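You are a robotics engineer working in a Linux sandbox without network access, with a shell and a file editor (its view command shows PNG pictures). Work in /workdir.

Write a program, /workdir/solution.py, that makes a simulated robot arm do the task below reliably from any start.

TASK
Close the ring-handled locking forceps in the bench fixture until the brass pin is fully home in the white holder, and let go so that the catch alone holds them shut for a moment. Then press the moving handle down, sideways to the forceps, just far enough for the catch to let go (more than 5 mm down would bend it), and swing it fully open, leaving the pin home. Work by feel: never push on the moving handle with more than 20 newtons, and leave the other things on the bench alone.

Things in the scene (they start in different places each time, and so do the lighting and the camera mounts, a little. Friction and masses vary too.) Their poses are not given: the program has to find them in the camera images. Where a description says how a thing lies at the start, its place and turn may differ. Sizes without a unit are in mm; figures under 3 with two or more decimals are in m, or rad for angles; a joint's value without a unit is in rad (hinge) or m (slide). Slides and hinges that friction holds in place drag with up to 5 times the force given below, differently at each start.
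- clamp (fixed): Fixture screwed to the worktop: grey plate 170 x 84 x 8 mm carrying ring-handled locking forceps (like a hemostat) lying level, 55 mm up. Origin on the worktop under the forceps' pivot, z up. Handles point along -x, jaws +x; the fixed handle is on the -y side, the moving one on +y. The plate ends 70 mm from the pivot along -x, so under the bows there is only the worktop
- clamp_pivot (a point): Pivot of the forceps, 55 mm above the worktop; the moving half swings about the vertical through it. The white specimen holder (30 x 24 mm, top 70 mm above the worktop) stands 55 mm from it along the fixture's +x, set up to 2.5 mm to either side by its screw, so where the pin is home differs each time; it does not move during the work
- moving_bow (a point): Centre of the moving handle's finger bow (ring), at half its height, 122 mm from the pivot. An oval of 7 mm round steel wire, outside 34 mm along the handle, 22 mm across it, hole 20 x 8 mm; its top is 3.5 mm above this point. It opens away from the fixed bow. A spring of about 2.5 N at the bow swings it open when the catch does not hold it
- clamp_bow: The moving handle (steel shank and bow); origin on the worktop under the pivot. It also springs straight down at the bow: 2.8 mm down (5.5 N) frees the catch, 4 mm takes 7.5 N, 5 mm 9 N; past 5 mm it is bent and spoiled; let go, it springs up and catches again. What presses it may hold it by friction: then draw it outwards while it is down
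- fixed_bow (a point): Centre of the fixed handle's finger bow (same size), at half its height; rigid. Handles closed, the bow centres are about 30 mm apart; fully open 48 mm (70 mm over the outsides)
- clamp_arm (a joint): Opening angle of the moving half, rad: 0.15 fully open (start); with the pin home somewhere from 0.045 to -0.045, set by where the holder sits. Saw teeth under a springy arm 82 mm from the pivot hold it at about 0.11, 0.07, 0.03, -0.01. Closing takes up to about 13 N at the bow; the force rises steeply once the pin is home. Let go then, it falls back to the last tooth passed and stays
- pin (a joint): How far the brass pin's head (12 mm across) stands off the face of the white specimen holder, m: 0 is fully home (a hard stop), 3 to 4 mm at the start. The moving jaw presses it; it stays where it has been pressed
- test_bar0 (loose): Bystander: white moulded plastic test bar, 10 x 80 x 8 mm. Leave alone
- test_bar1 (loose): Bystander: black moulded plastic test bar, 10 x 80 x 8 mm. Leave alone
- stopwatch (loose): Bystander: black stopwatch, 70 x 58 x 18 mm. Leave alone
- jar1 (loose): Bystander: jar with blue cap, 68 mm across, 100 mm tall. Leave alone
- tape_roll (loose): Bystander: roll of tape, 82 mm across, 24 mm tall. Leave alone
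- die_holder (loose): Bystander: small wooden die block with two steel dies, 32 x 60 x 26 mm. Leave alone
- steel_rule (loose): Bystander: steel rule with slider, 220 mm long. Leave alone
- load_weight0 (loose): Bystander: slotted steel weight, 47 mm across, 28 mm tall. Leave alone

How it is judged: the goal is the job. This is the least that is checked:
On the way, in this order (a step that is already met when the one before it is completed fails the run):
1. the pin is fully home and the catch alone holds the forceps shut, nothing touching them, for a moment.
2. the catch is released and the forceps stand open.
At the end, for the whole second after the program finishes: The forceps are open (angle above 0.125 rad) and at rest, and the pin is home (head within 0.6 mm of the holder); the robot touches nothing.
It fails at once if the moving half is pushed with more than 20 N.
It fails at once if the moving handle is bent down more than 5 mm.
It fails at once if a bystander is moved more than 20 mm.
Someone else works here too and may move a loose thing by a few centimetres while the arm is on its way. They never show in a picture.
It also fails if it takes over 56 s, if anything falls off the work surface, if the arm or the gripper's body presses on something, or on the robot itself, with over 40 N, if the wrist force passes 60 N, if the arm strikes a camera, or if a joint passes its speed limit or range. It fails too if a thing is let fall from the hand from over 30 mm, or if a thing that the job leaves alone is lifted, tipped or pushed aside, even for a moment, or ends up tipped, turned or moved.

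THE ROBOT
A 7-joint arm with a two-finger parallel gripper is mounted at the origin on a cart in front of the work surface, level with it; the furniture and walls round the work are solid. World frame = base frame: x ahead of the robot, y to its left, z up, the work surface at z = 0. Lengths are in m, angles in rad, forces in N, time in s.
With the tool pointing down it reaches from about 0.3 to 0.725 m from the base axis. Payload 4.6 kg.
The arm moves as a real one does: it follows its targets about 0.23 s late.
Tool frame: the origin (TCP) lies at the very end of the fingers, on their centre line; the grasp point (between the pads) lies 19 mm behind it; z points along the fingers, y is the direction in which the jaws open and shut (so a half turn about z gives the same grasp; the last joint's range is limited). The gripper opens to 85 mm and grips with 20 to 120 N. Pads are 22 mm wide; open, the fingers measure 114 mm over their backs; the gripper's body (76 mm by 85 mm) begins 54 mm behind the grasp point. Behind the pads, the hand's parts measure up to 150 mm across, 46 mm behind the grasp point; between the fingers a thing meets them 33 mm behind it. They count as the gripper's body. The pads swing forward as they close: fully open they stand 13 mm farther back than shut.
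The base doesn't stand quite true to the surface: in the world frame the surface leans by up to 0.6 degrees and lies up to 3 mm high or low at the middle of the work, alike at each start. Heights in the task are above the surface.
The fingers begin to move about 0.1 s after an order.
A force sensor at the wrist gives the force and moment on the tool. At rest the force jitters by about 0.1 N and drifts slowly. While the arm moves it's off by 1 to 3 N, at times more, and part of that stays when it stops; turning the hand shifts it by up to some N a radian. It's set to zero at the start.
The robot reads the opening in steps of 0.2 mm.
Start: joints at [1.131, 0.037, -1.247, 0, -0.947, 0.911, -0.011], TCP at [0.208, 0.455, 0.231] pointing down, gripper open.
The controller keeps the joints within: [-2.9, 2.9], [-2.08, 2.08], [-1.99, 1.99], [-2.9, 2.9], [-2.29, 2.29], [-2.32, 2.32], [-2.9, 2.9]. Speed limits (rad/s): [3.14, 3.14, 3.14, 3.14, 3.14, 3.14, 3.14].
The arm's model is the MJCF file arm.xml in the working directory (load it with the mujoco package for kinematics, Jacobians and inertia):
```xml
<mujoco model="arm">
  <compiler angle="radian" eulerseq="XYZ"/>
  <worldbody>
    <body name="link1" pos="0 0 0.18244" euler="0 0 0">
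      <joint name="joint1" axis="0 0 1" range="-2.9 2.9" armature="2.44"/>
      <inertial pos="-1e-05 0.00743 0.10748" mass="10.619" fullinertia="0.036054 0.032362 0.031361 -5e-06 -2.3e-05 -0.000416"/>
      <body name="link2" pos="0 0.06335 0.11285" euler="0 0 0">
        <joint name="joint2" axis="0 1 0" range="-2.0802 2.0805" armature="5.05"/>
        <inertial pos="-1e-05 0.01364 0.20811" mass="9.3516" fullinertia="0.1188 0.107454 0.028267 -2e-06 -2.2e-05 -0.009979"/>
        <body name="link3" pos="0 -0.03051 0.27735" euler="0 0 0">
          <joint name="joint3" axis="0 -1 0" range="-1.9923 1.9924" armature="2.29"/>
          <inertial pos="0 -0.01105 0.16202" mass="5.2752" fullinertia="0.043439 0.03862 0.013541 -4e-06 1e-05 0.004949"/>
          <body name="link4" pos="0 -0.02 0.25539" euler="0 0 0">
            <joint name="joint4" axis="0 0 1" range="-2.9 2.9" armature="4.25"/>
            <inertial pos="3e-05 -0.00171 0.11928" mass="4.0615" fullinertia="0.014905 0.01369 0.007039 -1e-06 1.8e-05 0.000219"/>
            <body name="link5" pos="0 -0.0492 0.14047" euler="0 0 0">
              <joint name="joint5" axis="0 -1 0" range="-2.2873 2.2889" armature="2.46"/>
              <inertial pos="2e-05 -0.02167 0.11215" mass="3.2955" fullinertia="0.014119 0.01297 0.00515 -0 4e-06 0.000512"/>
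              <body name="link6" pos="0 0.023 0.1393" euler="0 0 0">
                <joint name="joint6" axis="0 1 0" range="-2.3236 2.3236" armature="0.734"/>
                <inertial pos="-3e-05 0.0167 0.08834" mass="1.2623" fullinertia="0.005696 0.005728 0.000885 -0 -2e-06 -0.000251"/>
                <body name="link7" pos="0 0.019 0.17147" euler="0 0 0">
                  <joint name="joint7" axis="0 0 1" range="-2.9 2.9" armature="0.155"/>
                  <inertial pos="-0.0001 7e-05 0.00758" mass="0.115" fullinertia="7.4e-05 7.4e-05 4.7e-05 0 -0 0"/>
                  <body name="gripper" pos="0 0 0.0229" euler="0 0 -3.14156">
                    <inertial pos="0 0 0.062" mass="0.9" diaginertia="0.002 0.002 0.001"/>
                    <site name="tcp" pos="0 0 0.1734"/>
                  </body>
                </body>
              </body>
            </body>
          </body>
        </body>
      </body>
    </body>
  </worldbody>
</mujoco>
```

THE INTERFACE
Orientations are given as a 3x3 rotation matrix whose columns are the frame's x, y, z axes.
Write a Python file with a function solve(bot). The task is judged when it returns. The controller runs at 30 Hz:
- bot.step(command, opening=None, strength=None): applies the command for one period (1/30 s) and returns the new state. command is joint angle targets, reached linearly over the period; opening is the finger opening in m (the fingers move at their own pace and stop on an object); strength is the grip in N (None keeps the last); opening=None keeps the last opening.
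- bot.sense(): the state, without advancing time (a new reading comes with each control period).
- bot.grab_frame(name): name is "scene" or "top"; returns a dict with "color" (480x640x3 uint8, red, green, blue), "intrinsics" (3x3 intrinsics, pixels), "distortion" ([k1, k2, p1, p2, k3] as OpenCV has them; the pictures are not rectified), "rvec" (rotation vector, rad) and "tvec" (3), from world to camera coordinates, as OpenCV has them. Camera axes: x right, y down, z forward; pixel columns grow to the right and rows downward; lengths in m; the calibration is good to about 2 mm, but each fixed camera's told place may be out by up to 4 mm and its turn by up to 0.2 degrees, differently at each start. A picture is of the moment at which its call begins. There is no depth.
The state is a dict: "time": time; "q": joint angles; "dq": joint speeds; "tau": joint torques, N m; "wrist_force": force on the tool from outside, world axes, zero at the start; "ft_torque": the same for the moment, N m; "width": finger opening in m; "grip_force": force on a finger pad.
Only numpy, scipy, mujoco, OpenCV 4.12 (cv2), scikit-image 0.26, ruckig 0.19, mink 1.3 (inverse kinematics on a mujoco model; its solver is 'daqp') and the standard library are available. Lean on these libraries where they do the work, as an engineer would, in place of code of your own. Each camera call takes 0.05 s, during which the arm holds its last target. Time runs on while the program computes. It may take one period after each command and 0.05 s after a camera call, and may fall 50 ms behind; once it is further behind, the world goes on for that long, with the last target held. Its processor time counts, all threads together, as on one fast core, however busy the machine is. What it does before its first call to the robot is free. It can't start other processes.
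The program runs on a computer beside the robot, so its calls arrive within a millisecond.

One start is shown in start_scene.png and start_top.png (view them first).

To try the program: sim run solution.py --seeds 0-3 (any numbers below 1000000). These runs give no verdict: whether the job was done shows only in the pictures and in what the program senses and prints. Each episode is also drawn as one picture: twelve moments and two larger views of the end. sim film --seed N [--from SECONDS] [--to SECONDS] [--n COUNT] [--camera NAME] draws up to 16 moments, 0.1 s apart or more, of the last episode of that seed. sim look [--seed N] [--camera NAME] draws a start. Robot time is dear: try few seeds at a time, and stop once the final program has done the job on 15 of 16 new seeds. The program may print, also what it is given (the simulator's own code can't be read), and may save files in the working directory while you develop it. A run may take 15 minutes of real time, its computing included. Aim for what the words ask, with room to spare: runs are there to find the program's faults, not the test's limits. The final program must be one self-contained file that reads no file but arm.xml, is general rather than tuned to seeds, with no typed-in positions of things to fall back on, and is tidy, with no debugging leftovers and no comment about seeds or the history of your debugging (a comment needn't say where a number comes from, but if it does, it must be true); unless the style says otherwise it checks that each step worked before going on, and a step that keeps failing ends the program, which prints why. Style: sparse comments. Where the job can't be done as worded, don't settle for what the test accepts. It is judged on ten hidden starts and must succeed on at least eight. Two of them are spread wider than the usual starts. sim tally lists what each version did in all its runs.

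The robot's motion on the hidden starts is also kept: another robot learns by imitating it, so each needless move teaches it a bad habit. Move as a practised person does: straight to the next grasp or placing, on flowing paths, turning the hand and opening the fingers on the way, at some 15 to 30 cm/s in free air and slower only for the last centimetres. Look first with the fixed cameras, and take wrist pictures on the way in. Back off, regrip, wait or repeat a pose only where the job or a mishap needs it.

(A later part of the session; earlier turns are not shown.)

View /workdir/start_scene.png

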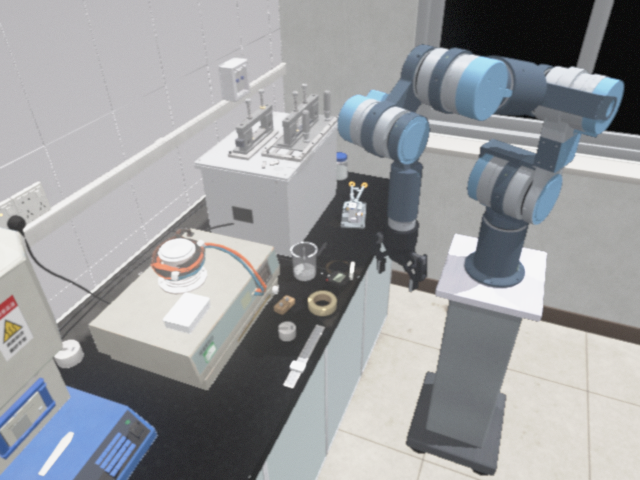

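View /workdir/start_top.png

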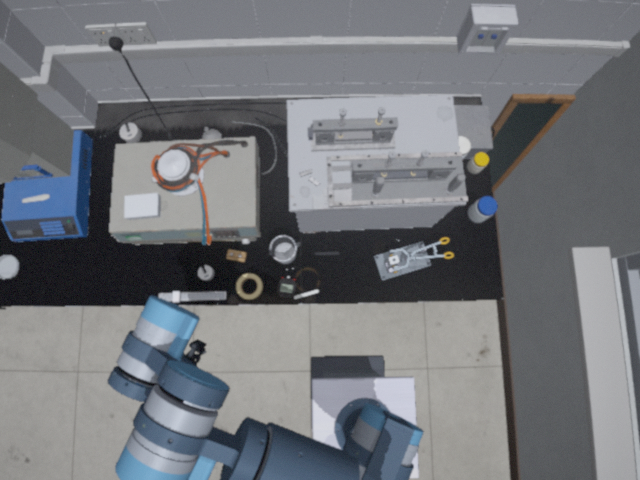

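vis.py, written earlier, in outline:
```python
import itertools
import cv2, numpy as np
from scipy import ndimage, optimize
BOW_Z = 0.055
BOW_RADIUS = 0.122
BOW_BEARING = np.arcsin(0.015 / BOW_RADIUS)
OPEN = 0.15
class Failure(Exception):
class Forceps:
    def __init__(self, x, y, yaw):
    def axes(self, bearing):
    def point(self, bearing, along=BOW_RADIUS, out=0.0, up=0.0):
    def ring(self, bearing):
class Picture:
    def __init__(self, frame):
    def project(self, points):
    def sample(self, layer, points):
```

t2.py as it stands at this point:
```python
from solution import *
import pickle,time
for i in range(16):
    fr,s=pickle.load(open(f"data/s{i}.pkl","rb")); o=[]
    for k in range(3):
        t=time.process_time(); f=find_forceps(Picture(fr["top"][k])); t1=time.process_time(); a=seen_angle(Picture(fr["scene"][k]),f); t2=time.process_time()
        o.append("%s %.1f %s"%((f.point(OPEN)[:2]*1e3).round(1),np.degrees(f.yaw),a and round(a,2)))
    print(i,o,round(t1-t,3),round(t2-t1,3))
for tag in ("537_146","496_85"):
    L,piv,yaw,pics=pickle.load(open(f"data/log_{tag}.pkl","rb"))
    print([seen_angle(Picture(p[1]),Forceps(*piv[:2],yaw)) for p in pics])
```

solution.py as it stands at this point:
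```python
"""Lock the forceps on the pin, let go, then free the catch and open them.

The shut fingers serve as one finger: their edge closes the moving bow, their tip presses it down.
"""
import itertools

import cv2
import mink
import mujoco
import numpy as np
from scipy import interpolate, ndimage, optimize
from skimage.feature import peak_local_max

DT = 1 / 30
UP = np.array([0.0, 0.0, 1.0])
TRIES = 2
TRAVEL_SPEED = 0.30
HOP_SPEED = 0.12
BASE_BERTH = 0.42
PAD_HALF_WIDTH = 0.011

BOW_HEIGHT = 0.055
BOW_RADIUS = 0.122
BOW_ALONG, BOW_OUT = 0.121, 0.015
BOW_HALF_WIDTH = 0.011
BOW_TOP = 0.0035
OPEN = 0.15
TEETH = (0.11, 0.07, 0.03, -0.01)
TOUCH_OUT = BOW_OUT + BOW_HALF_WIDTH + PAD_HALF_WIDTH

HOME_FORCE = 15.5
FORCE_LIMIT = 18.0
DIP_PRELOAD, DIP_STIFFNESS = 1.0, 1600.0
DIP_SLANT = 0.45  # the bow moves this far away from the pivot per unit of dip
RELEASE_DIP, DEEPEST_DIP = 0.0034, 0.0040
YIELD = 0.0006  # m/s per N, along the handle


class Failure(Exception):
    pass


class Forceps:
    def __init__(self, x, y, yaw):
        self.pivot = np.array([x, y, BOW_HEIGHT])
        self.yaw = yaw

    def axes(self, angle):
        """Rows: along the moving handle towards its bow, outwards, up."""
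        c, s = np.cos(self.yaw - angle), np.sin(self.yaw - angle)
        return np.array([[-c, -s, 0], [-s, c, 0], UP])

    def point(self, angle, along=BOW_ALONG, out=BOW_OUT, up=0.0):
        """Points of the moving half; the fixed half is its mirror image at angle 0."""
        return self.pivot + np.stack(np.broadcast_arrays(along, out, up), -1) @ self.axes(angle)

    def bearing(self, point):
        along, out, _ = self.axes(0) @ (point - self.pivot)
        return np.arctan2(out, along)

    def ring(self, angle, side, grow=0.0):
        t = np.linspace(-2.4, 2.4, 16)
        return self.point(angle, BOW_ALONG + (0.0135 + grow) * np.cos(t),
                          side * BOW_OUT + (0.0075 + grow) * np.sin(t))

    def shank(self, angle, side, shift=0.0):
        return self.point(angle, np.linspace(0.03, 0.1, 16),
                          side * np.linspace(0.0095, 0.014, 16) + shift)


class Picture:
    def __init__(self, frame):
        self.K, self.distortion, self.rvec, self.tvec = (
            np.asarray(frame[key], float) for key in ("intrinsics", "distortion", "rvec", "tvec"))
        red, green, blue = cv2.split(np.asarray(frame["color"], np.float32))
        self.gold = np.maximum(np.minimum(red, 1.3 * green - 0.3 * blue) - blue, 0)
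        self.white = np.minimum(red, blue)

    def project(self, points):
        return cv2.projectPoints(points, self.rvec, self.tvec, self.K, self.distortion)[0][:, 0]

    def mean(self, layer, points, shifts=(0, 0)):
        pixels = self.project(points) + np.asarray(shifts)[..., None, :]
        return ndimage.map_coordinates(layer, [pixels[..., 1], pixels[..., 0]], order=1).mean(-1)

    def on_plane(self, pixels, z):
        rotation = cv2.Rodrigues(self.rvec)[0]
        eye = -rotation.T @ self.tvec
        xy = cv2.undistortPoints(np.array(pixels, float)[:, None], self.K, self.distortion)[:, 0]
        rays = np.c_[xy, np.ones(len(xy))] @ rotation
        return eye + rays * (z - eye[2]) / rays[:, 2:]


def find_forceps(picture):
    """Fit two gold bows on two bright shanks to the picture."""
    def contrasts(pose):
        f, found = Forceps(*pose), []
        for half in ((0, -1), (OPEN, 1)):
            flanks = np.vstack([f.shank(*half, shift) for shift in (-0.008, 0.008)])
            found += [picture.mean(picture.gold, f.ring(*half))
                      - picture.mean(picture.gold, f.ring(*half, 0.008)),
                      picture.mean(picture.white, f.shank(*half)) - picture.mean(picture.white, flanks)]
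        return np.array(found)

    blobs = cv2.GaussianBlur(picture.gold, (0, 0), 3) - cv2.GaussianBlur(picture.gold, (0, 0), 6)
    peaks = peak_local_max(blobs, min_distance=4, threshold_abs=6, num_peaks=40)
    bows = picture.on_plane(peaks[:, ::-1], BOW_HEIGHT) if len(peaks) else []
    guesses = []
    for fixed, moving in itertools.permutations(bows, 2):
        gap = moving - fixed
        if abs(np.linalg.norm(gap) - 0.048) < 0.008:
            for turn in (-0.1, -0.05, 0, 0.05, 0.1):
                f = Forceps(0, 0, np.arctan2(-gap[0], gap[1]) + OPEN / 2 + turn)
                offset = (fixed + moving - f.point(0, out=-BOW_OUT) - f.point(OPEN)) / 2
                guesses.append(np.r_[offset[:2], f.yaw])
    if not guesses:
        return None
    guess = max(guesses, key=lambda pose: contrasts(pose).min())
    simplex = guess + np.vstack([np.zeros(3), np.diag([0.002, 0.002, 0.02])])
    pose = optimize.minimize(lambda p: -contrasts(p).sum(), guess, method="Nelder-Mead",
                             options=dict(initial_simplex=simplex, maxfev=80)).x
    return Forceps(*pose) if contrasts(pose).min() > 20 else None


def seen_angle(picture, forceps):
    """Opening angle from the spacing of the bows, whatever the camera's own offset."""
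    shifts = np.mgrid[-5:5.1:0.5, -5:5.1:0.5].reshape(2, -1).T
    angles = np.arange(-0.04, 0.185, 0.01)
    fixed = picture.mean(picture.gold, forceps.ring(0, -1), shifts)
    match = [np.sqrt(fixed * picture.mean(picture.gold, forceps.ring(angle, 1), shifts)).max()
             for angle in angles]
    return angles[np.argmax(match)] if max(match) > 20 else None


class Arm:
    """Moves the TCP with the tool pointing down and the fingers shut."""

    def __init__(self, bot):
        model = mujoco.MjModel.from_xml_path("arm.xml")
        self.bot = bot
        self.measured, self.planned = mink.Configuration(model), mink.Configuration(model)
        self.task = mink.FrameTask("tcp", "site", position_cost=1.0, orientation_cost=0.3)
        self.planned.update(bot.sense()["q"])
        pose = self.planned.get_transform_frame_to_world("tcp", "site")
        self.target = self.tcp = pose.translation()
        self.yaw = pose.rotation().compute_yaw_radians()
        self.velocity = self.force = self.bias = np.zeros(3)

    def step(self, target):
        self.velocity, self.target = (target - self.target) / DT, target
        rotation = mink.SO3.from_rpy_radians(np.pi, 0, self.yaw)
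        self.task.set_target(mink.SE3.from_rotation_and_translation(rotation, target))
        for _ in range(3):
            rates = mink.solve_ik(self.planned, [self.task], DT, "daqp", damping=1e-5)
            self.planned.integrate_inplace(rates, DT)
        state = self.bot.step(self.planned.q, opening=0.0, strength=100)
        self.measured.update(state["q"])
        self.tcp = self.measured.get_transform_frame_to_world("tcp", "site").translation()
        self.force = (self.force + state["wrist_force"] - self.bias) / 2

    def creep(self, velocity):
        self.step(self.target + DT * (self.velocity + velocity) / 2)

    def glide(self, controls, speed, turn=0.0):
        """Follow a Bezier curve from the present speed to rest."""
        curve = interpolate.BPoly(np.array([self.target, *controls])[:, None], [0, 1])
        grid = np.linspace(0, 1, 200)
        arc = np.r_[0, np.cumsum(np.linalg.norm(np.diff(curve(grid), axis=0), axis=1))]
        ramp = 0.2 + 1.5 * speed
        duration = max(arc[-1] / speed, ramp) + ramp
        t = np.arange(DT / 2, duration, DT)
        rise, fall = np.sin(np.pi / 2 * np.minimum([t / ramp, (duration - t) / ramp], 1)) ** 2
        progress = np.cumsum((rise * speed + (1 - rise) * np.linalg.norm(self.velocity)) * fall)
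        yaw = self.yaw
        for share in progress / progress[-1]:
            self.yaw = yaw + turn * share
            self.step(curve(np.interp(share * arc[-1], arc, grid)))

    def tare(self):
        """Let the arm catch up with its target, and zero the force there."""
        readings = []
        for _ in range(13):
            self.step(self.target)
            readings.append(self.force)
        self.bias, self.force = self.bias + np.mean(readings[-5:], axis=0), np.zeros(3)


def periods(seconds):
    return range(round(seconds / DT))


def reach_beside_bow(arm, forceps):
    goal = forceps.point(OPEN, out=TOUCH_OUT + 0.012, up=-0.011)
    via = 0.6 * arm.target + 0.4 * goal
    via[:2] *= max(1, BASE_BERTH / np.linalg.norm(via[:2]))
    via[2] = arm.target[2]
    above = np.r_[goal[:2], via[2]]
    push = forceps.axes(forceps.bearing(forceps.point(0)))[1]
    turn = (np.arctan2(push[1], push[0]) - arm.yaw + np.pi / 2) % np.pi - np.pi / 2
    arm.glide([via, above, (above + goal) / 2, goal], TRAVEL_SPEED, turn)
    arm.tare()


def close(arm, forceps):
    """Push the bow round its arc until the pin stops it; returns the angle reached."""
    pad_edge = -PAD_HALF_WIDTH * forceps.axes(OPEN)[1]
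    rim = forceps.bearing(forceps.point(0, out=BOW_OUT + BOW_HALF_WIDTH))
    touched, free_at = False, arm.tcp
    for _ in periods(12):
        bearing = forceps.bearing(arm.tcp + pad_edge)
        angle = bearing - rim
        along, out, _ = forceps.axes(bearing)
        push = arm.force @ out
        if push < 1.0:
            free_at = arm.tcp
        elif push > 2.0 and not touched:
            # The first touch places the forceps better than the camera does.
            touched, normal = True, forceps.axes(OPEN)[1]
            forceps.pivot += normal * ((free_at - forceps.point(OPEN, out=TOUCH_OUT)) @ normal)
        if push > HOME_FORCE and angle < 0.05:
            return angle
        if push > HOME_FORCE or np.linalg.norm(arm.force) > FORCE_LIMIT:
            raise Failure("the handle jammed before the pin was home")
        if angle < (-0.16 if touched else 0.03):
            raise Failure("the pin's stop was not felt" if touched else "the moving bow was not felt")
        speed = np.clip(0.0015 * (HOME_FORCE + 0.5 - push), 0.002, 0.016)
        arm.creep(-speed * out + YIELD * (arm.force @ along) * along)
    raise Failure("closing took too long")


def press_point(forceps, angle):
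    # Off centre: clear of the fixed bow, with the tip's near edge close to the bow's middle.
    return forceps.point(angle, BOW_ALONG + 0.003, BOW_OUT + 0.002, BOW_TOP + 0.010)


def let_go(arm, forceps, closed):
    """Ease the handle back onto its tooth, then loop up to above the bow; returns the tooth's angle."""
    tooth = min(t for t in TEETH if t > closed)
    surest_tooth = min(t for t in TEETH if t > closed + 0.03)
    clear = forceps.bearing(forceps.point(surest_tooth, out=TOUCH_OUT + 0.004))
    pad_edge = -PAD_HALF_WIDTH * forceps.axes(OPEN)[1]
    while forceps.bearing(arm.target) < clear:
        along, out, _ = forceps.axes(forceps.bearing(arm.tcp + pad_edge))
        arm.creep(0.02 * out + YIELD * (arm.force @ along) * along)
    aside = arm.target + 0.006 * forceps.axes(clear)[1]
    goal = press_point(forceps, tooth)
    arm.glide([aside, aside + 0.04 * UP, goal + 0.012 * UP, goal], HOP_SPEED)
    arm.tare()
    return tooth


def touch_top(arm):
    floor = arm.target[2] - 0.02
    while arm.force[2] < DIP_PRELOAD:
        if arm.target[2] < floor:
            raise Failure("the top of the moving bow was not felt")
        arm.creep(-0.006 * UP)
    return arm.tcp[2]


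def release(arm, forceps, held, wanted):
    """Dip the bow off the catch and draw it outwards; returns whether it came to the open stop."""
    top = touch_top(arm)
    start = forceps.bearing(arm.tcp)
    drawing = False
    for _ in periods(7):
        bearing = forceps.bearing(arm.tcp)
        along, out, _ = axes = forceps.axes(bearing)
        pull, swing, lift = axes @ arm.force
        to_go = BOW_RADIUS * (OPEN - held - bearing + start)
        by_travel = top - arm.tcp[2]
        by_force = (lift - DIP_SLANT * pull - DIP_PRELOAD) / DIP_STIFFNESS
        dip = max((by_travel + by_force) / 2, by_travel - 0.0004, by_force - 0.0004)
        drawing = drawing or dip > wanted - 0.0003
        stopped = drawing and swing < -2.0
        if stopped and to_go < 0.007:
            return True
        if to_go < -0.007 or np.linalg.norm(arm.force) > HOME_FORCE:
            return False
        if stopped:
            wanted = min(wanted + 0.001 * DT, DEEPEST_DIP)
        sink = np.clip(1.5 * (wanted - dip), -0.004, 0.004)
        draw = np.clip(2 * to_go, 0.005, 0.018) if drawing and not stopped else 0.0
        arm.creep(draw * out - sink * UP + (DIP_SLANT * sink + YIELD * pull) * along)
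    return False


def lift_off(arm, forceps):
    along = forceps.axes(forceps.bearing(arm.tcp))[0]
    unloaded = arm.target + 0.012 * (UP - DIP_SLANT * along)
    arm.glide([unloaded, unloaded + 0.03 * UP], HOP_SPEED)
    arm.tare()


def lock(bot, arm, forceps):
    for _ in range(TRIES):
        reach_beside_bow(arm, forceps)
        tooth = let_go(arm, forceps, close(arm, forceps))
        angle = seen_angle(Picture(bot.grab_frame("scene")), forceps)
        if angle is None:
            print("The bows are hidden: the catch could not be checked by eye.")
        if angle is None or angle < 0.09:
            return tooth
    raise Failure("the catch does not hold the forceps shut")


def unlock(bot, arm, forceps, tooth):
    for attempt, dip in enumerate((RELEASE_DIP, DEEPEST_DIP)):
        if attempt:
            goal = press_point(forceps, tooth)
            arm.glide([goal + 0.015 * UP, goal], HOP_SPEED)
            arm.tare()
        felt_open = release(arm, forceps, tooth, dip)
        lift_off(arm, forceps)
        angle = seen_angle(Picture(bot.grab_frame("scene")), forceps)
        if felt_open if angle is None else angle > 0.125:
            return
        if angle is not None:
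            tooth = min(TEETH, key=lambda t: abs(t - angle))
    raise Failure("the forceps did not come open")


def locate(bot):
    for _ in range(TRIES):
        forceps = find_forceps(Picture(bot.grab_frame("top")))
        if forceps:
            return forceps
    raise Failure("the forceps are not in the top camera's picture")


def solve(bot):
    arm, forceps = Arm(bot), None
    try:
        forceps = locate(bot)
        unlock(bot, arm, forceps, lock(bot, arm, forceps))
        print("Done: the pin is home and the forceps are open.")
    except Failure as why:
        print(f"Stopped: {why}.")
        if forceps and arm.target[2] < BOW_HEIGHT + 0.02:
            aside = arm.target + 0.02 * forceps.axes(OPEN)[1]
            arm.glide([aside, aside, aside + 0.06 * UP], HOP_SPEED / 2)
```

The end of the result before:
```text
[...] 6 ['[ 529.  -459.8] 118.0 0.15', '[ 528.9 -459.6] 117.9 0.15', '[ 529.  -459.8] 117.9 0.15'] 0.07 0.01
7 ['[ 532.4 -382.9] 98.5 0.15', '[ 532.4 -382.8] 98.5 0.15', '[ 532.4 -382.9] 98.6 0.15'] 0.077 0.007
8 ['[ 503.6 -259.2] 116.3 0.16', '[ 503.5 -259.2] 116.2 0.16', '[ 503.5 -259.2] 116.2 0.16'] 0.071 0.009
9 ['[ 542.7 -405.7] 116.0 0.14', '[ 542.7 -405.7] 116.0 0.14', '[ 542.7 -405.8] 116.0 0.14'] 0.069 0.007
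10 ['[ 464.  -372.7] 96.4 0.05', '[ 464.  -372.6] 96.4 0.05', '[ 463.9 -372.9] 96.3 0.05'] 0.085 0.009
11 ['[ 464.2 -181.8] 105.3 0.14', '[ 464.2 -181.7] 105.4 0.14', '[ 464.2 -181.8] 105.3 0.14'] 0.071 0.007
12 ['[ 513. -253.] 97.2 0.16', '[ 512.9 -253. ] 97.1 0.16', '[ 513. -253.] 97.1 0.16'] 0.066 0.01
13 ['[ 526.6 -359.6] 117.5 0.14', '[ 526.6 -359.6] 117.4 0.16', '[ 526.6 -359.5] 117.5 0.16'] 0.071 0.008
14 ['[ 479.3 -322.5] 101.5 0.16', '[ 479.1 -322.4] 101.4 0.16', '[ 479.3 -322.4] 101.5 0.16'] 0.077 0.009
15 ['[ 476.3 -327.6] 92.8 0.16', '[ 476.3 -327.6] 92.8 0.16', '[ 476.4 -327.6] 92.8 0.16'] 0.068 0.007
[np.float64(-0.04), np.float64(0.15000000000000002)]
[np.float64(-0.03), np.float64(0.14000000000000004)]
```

```bash
cd /workdir; cat solution.py hook.py > dev.py; sim run dev.py --seeds 2-4 | tee out.txt; python3 plot.py $(grep -oP "TAG \K\S+" out.txt); i=0; for t in $(grep -oP "TAG \K\S+" out.txt); do cp pics/p_$t.png pics/last$i.png; i=$((i+1)); done
```

View /workdir/pics/last0.png

View /workdir/pics/last1.png

```text
seed 2: stopped at 12.80 s: the program stopped with an error, or used up its computing time (12.8 s)
  peaks (forces smoothed over 0.04 s; joint_speed as a share of its limit): {'wrist_N': 16.41, 'joint_speed': 0.26}
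  printed:
    Traceback (most recent call last):
      File "/workdir/dev.py", line 370, in solve
        b=_B(bot); _solve(b); b.grab_frame("top")
                   ~~~~~~^^^
      File "/workdir/dev.py", line 335, in solve
        unlock(bot, arm, forceps, lock(bot, arm, forceps))
        ~~~~~~^^^^^^^^^^^^^^^^^^^^^^^^^^^^^^^^^^^^^^^^^^^^
      File "/workdir/dev.py", line 313, in unlock
        felt_open = release(arm, forceps, tooth, dip)
      File "/workdir/dev.py", line 361, in w
        else: print(n,np.round(r,3),end="; ")
                      ~~~~~~~~^^^^^
    numpy._core._exceptions._UFuncOutputCastingError: Cannot cast ufunc 'multiply' output from dtype('float64') to dtype('bool') with casting rule 'same_kind'
    close -0.058; let_go -0.01; seen_angle 0.01; 
seed 3: stopped at 12.93 s: the program stopped with an error, or used up its computing time (12.93 s)
  peaks (forces smoothed over 0.04 s; joint_speed as a share of its limit): {'wrist_N': 15.92, 'joint_speed': 0.25}
  printed:
    Traceback (most recent call last):
      File "/workdir/dev.py", line 370, in solve
        b=_B(bot); _solve(b); b.grab_frame("top")
                   ~~~~~~^^^
      File "/workdir/dev.py", line 335, in solve
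        unlock(bot, arm, forceps, lock(bot, arm, forceps))
        ~~~~~~^^^^^^^^^^^^^^^^^^^^^^^^^^^^^^^^^^^^^^^^^^^^
      File "/workdir/dev.py", line 313, in unlock
        felt_open = release(arm, forceps, tooth, dip)
      File "/workdir/dev.py", line 361, in w
        else: print(n,np.round(r,3),end="; ")
                      ~~~~~~~~^^^^^
    numpy._core._exceptions._UFuncOutputCastingError: Cannot cast ufunc 'multiply' output from dtype('float64') to dtype('bool') with casting rule 'same_kind'
    close -0.053; let_go -0.01; seen_angle 0.02; 
seed 4: stopped at 14.27 s: the program stopped with an error, or used up its computing time (14.27 s, 0.07 s of it while the program computed)
  peaks (forces smoothed over 0.04 s; joint_speed as a share of its limit): {'wrist_N': 16.33, 'joint_speed': 0.27}
  printed:
    Traceback (most recent call last):
      File "/workdir/dev.py", line 370, in solve
        b=_B(bot); _solve(b); b.grab_frame("top")
                   ~~~~~~^^^
      File "/workdir/dev.py", line 335, in solve
        unlock(bot, arm, forceps, lock(bot, arm, forceps))
        ~~~~~~^^^^^^^^^^^^^^^^^^^^^^^^^^^^^^^^^^^^^^^^^^^^
      File "/workdir/dev.py", line 313, in unlock
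        felt_open = release(arm, forceps, tooth, dip)
      File "/workdir/dev.py", line 361, in w
        else: print(n,np.round(r,3),end="; ")
                      ~~~~~~~~^^^^^
    numpy._core._exceptions._UFuncOutputCastingError: Cannot cast ufunc 'multiply' output from dtype('float64') to dtype('bool') with casting rule 'same_kind'
    close -0.093; let_go -0.01; seen_angle 0.01; 
seed 2 drawn, picture: /workdir/pics/film_21_2.png
seed 3 drawn, picture: /workdir/pics/film_21_3.png
seed 4 drawn, picture: /workdir/pics/film_21_4.png
3 run
```

```text
The path /workdir/pics/last0.png does not exist. Please provide a valid path.
```

```text
The path /workdir/pics/last1.png does not exist. Please provide a valid path.
```

```bash
cd /workdir; sed -i 's/np.round(r,3),end/round(r,3) if isinstance(r,float) else r,end/' hook.py
cat > go.sh <<'E'
cat solution.py hook.py > dev.py; sim run dev.py --seeds $1 | grep -v -E "drawn|printed" | sed 's/peaks (.*limit)//' | tee out.txt; python3 plot.py $(grep -oP "TAG \K\S+" out.txt); i=0; for t in $(grep -oP "TAG \K\S+" out.txt); do cp pics/p_$t.png pics/last$i.png; i=$((i+1)); done
E
bash go.sh 3-4
```

View /workdir/pics/last0.png

View /workdir/pics/last1.png

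```text
seed 3: ran (15.53 s)
  : {'wrist_N': 15.92, 'joint_speed': 0.25}
    close -0.053; let_go -0.01; seen_angle 0.02; release True; seen_angle 0.17; Done: the pin is home and the forceps are open.
    TAG 487_153 yaw 105 corr 0.0 t0 0.08
seed 4: ran (16.8 s)
  : {'wrist_N': 16.21, 'joint_speed': 0.27}
    close -0.093; let_go -0.01; seen_angle 0.01; release True; seen_angle 0.16; Done: the pin is home and the forceps are open.
    TAG 461_147 yaw 94 corr -6.2 t0 0.08
2 run
```

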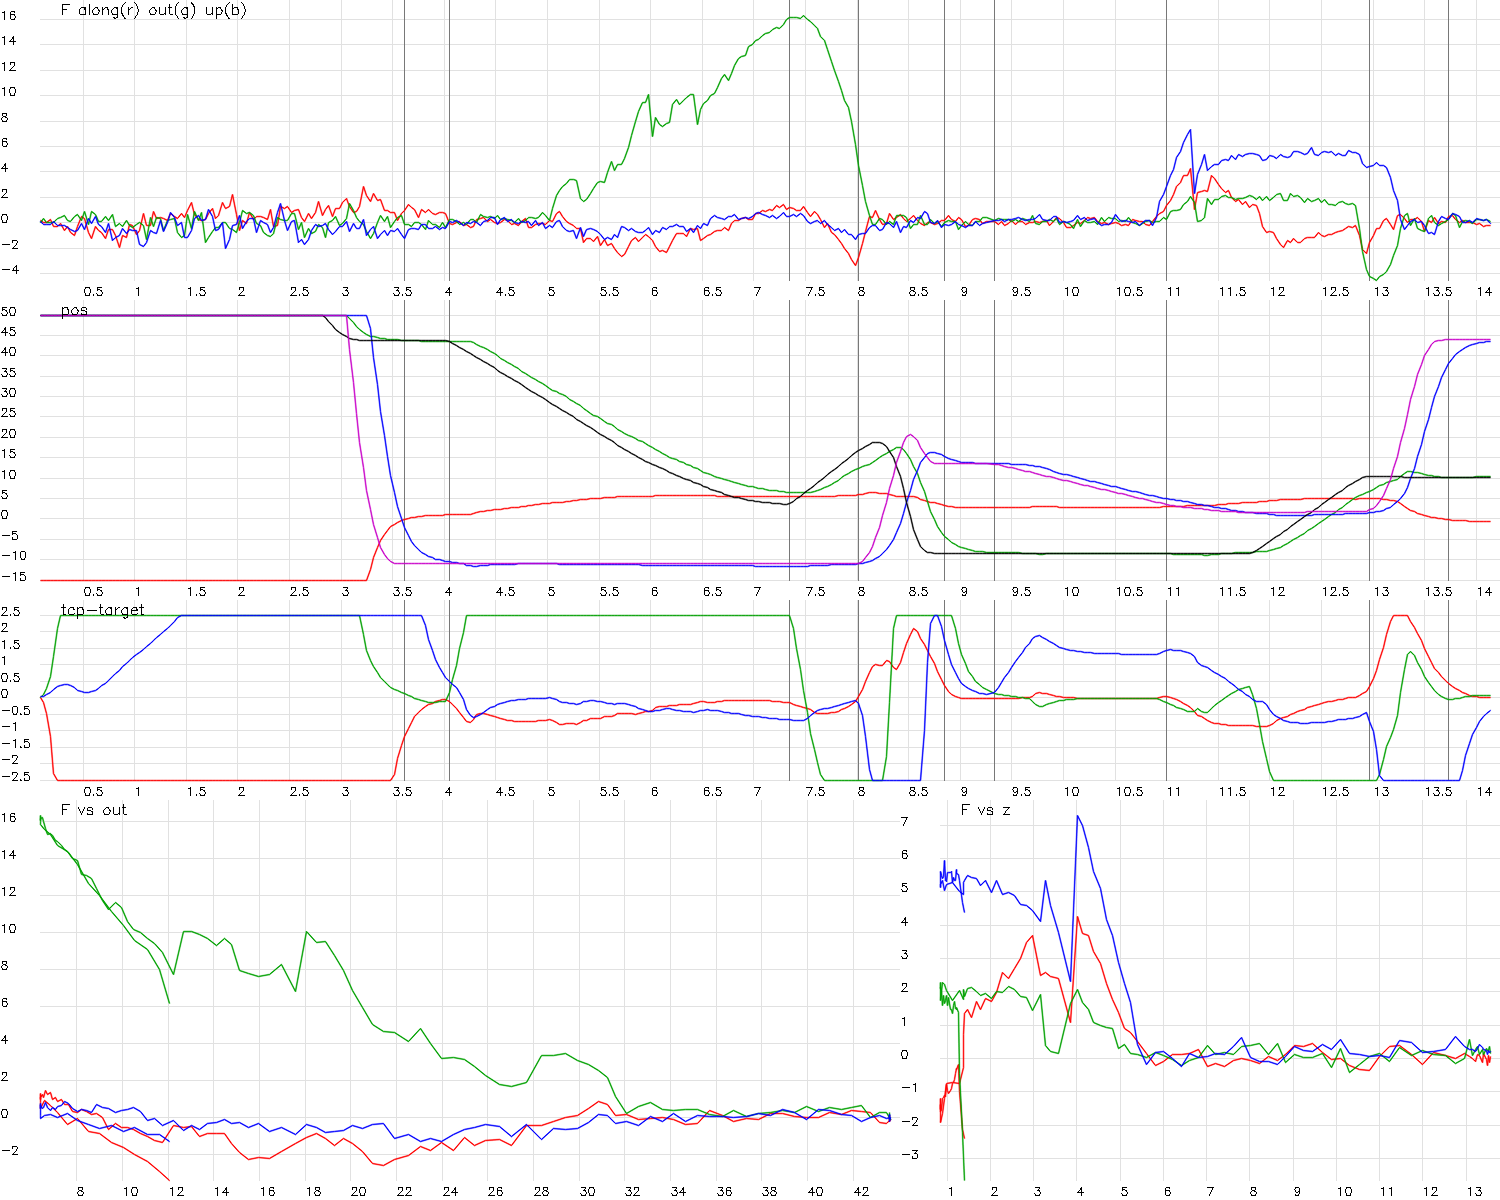

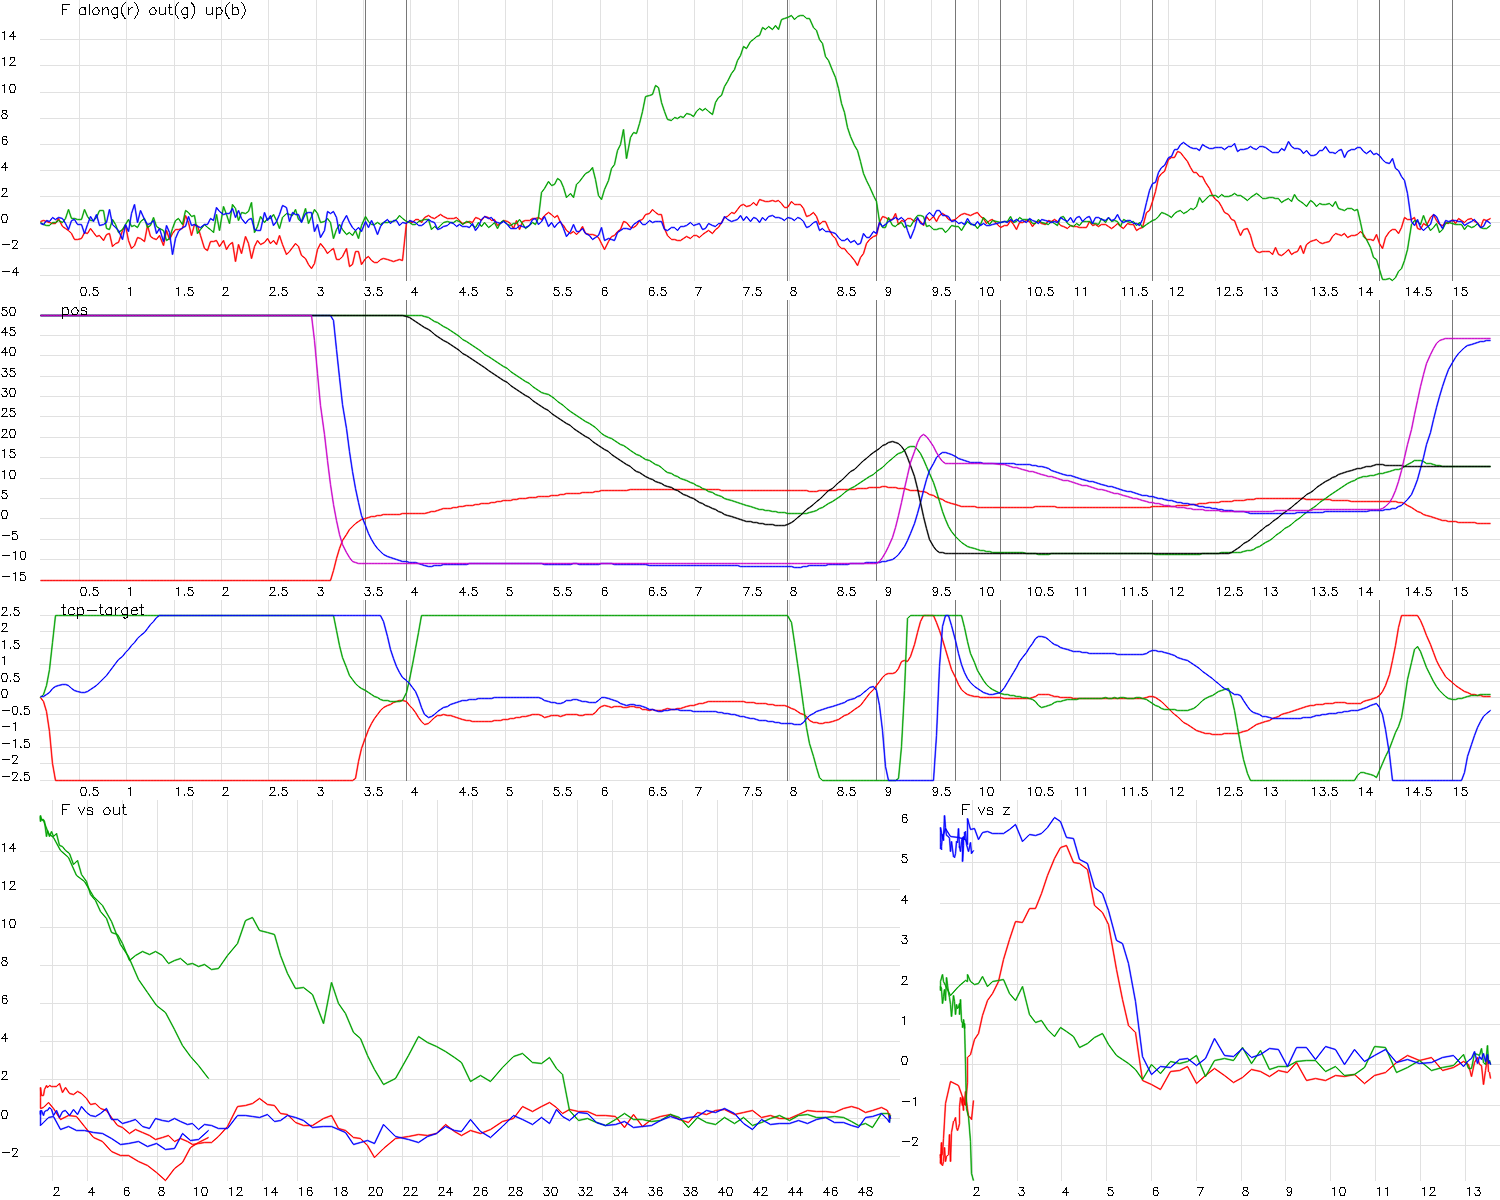

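```bash
cd /workdir; python3 - <<'E'
s=open("solution.py").read()
def rep(a,b):
    global s
    assert a in s,a
    s=s.replace(a,b)
rep("DIP_PRELOAD, DIP_STIFFNESS = 1.0, 1600.0\n","")
rep("0.0034, 0.0040","0.0035, 0.0041")
rep("the bow moves this far away","the bow moves about this far away")
i=s.index("def touch_top"); j=s.index("def lift_off")
s=s[:i]+'''def touch_top(arm):
    """Sink onto the bow; returns the height of its top."""
    top = arm.tcp[2]
    floor = top - 0.02
    while arm.force[2] < 2.0:
        if arm.target[2] < floor:
            raise Failure("the top of the moving bow was not felt")
        if arm.force[2] < 0.6:
            top = arm.tcp[2] + TOUCH_LAG * TOUCH_SPEED
        arm.creep(-TOUCH_SPEED * UP)
    return top


def release(arm, forceps, tooth, dip):
    """Dip the bow off the catch and draw it outwards; returns whether it came to the open stop."""
    top = touch_top(arm)
    end = forceps.bearing(arm.tcp) + OPEN - tooth
    followed, stuck_for, drawing = 0.0, 0.0, False
    for _ in periods(5):
        bearing = forceps.bearing(arm.tcp)
        along, out, _ = forceps.axes(bearing)
        to_go = BOW_RADIUS * (end - bearing)
        sunk = top - arm.target[2]
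        drawing = drawing or followed > dip - 0.0002
        stopped = drawing and arm.force @ out < -2.0
        if stopped and to_go < 0.009:
            return True
        if to_go < -0.007 or stuck_for > 1.0 or np.linalg.norm(arm.force) > HOME_FORCE:
            return False
        if stopped:
            dip, stuck_for = min(dip + 0.0015 * DT, DEEPEST_DIP), stuck_for + DT
        sink = min(6 * (dip - sunk), TOUCH_SPEED)
        follow = 8 * (sunk - followed)
        followed += follow * DT
        draw = np.clip(2 * to_go, 0.005, 0.018) if drawing and not stopped else 0.0
        arm.creep(draw * out - sink * UP + (DIP_SLANT * follow + YIELD * (arm.force @ along)) * along)
    return False


'''+s[j:]
rep("HOP_SPEED = 0.12\n","HOP_SPEED = 0.12\nTOUCH_SPEED, TOUCH_LAG = 0.006, 0.04\n")
rep("out=TOUCH_OUT + 0.012,","out=TOUCH_OUT + 0.014,")
rep("    via[2] = arm.target[2]\n","    via[2] = max(arm.target[2], BOW_HEIGHT + 0.05)\n")
rep("TOUCH_OUT + 0.004","TOUCH_OUT + 0.006")
rep("[aside, aside + 0.04 * UP, goal + 0.012 * UP, goal]","[aside, aside + 0.02 * UP, aside + 0.04 * UP, goal + 0.012 * UP, goal]")
rep("tare(","settle(")
rep("aside = arm.target + 0.02 * forceps.axes(OPEN)[1]","aside = arm.target + 0.0012 * arm.force")
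rep("if forceps and arm.target[2]","if arm.target[2]")
rep("arm, forceps = Arm(bot), None","arm = Arm(bot)")
open("solution.py","w").write(s)
E
cat > stats.py <<'E'
import sys,pickle,numpy as np
from vis import *
for tag in sys.argv[1:]:
    L,piv,yaw,pics=pickle.load(open(f"data/log_{tag}.pkl","rb"))
    A=Forceps(*piv[:2],yaw).axes(BOW_BEARING+.02)
    t=L[:,0];ph=L[:,1];P=(L[:,5:8]-piv)@A.T*1e3;F=L[:,8:11]@A.T;N=np.linalg.norm(F,axis=1)
    c=np.where(ph==2)[0]; e=P[c[-1],1]; k=c[P[c,1]<e+2.5]; pl=c[(P[c,1]>e+5)&(P[c,1]<e+9)]
    d=np.where(ph==8)[0]; i0=d[F[d,2]<.45][-1]; r=np.where(ph==10)[0]
    g=np.where((ph>=4)&(ph<=7))[0]; last=g[N[g]>1.8][-1]
    print(tag,"slide %.1f max-before %.1f endslope %.2f | free %.1fs lastcontact z %.1f | top %.1f dip %.2f Fz %.1f |F| %.1f draw %.1f in %.1fs | resid %.1f"%(np.median(F[pl,1]),F[c[P[c,1]>e+5],1].max(),-np.polyfit(P[k,1],F[k,1],1)[0],t[i0]-t[last],P[last,2],P[i0,2],P[i0,2]-P[r[0]:,2].min(),F[r,2].max(),N[r].max(),P[r[-1],1]-P[r[0],1],len(r)/30,N[ph==7][-6:].mean()))
E
echo 'python3 stats.py $(grep -oP "TAG \K\S+" out.txt)' >> go.sh; bash go.sh 3-7
```

View /workdir/pics/last0.png

```text
seed 3: ran (15.43 s)
  : {'wrist_N': 15.73, 'joint_speed': 0.25}
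    close -0.054; let_go -0.01; seen_angle 0.02; release True; seen_angle 0.17; Done: the pin is home and the forceps are open.
    TAG 487_153 yaw 105 corr -0.0 t0 0.08
seed 4: ran (16.7 s, 0.07 s of it while the program computed)
  : {'wrist_N': 16.34, 'joint_speed': 0.27}
    close -0.091; let_go -0.01; seen_angle 0.0; release True; seen_angle 0.16; Done: the pin is home and the forceps are open.
    TAG 461_147 yaw 94 corr -6.7 t0 0.15
seed 5: ran (16.5 s)
  : {'wrist_N': 15.69, 'joint_speed': 0.26}
    close -0.086; let_go -0.01; seen_angle 0.0; release True; seen_angle 0.15; Done: the pin is home and the forceps are open.
    TAG 503_235 yaw 100 corr -2.1 t0 0.08
seed 6: ran (17.23 s)
  : {'wrist_N': 16.25, 'joint_speed': 0.26}
    close -0.123; let_go -0.01; seen_angle 0.0; release True; seen_angle 0.15; Done: the pin is home and the forceps are open.
    TAG 503_341 yaw 118 corr 1.5 t0 0.08
seed 7: ran (15.43 s)
  : {'wrist_N': 16.19, 'joint_speed': 0.25}
    close -0.05; let_go -0.01; seen_angle 0.01; release True; seen_angle 0.15; Done: the pin is home and the forceps are open.
    TAG 548_262 yaw 99 corr 3.0 t0 0.08
5 run
487_153 slide 9.2 max-before 10.5 endslope 1.44 | free 2.9s lastcontact z -10.7 | top 5.6 dip 3.90 Fz 6.6 |F| 7.5 draw 14.7 in 1.6s | resid nan
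461_147 slide 8.3 max-before 9.9 endslope 1.35 | free 3.0s lastcontact z -10.6 | top 5.8 dip 3.78 Fz 5.5 |F| 7.3 draw 18.9 in 1.9s | resid nan
503_235 slide 9.0 max-before 10.6 endslope 1.37 | free 2.9s lastcontact z -10.7 | top 6.0 dip 4.11 Fz 6.6 |F| 8.4 draw 18.8 in 1.9s | resid nan
503_341 slide 8.7 max-before 8.9 endslope 1.35 | free 2.9s lastcontact z -10.8 | top 6.2 dip 4.06 Fz 5.9 |F| 7.8 draw 19.5 in 2.0s | resid nan
548_262 slide 9.3 max-before 10.0 endslope 1.58 | free 2.8s lastcontact z -10.8 | top 5.8 dip 4.03 Fz 7.1 |F| 8.1 draw 14.2 in 1.5s | resid nan
/workdir/stats.py:10: RuntimeWarning: Mean of empty slice.
  print(tag,"slide %.1f max-before %.1f endslope %.2f | free %.1fs lastcontact z %.1f | top %.1f dip %.2f Fz %.1f |F| %.1f draw %.1f in %.1fs | resid %.1f"%(np.median(F[pl,1]),F[c[P[c,1]>e+5],1].max(),-np.polyfit(P[k,1],F[k,1],1)[0],t[i0]-t[last],P[last,2],P[i0,2],P[i0,2]-P[r[0]:,2].min(),F[r,2].max(),N[r].max(),P[r[-1],1]-P[r[0],1],len(r)/30,N[ph==7][-6:].mean()))
numpy/_core/_methods.py:144: RuntimeWarning: invalid value encountered in scalar divide
  ret = ret.dtype.type(ret / rcount)
```

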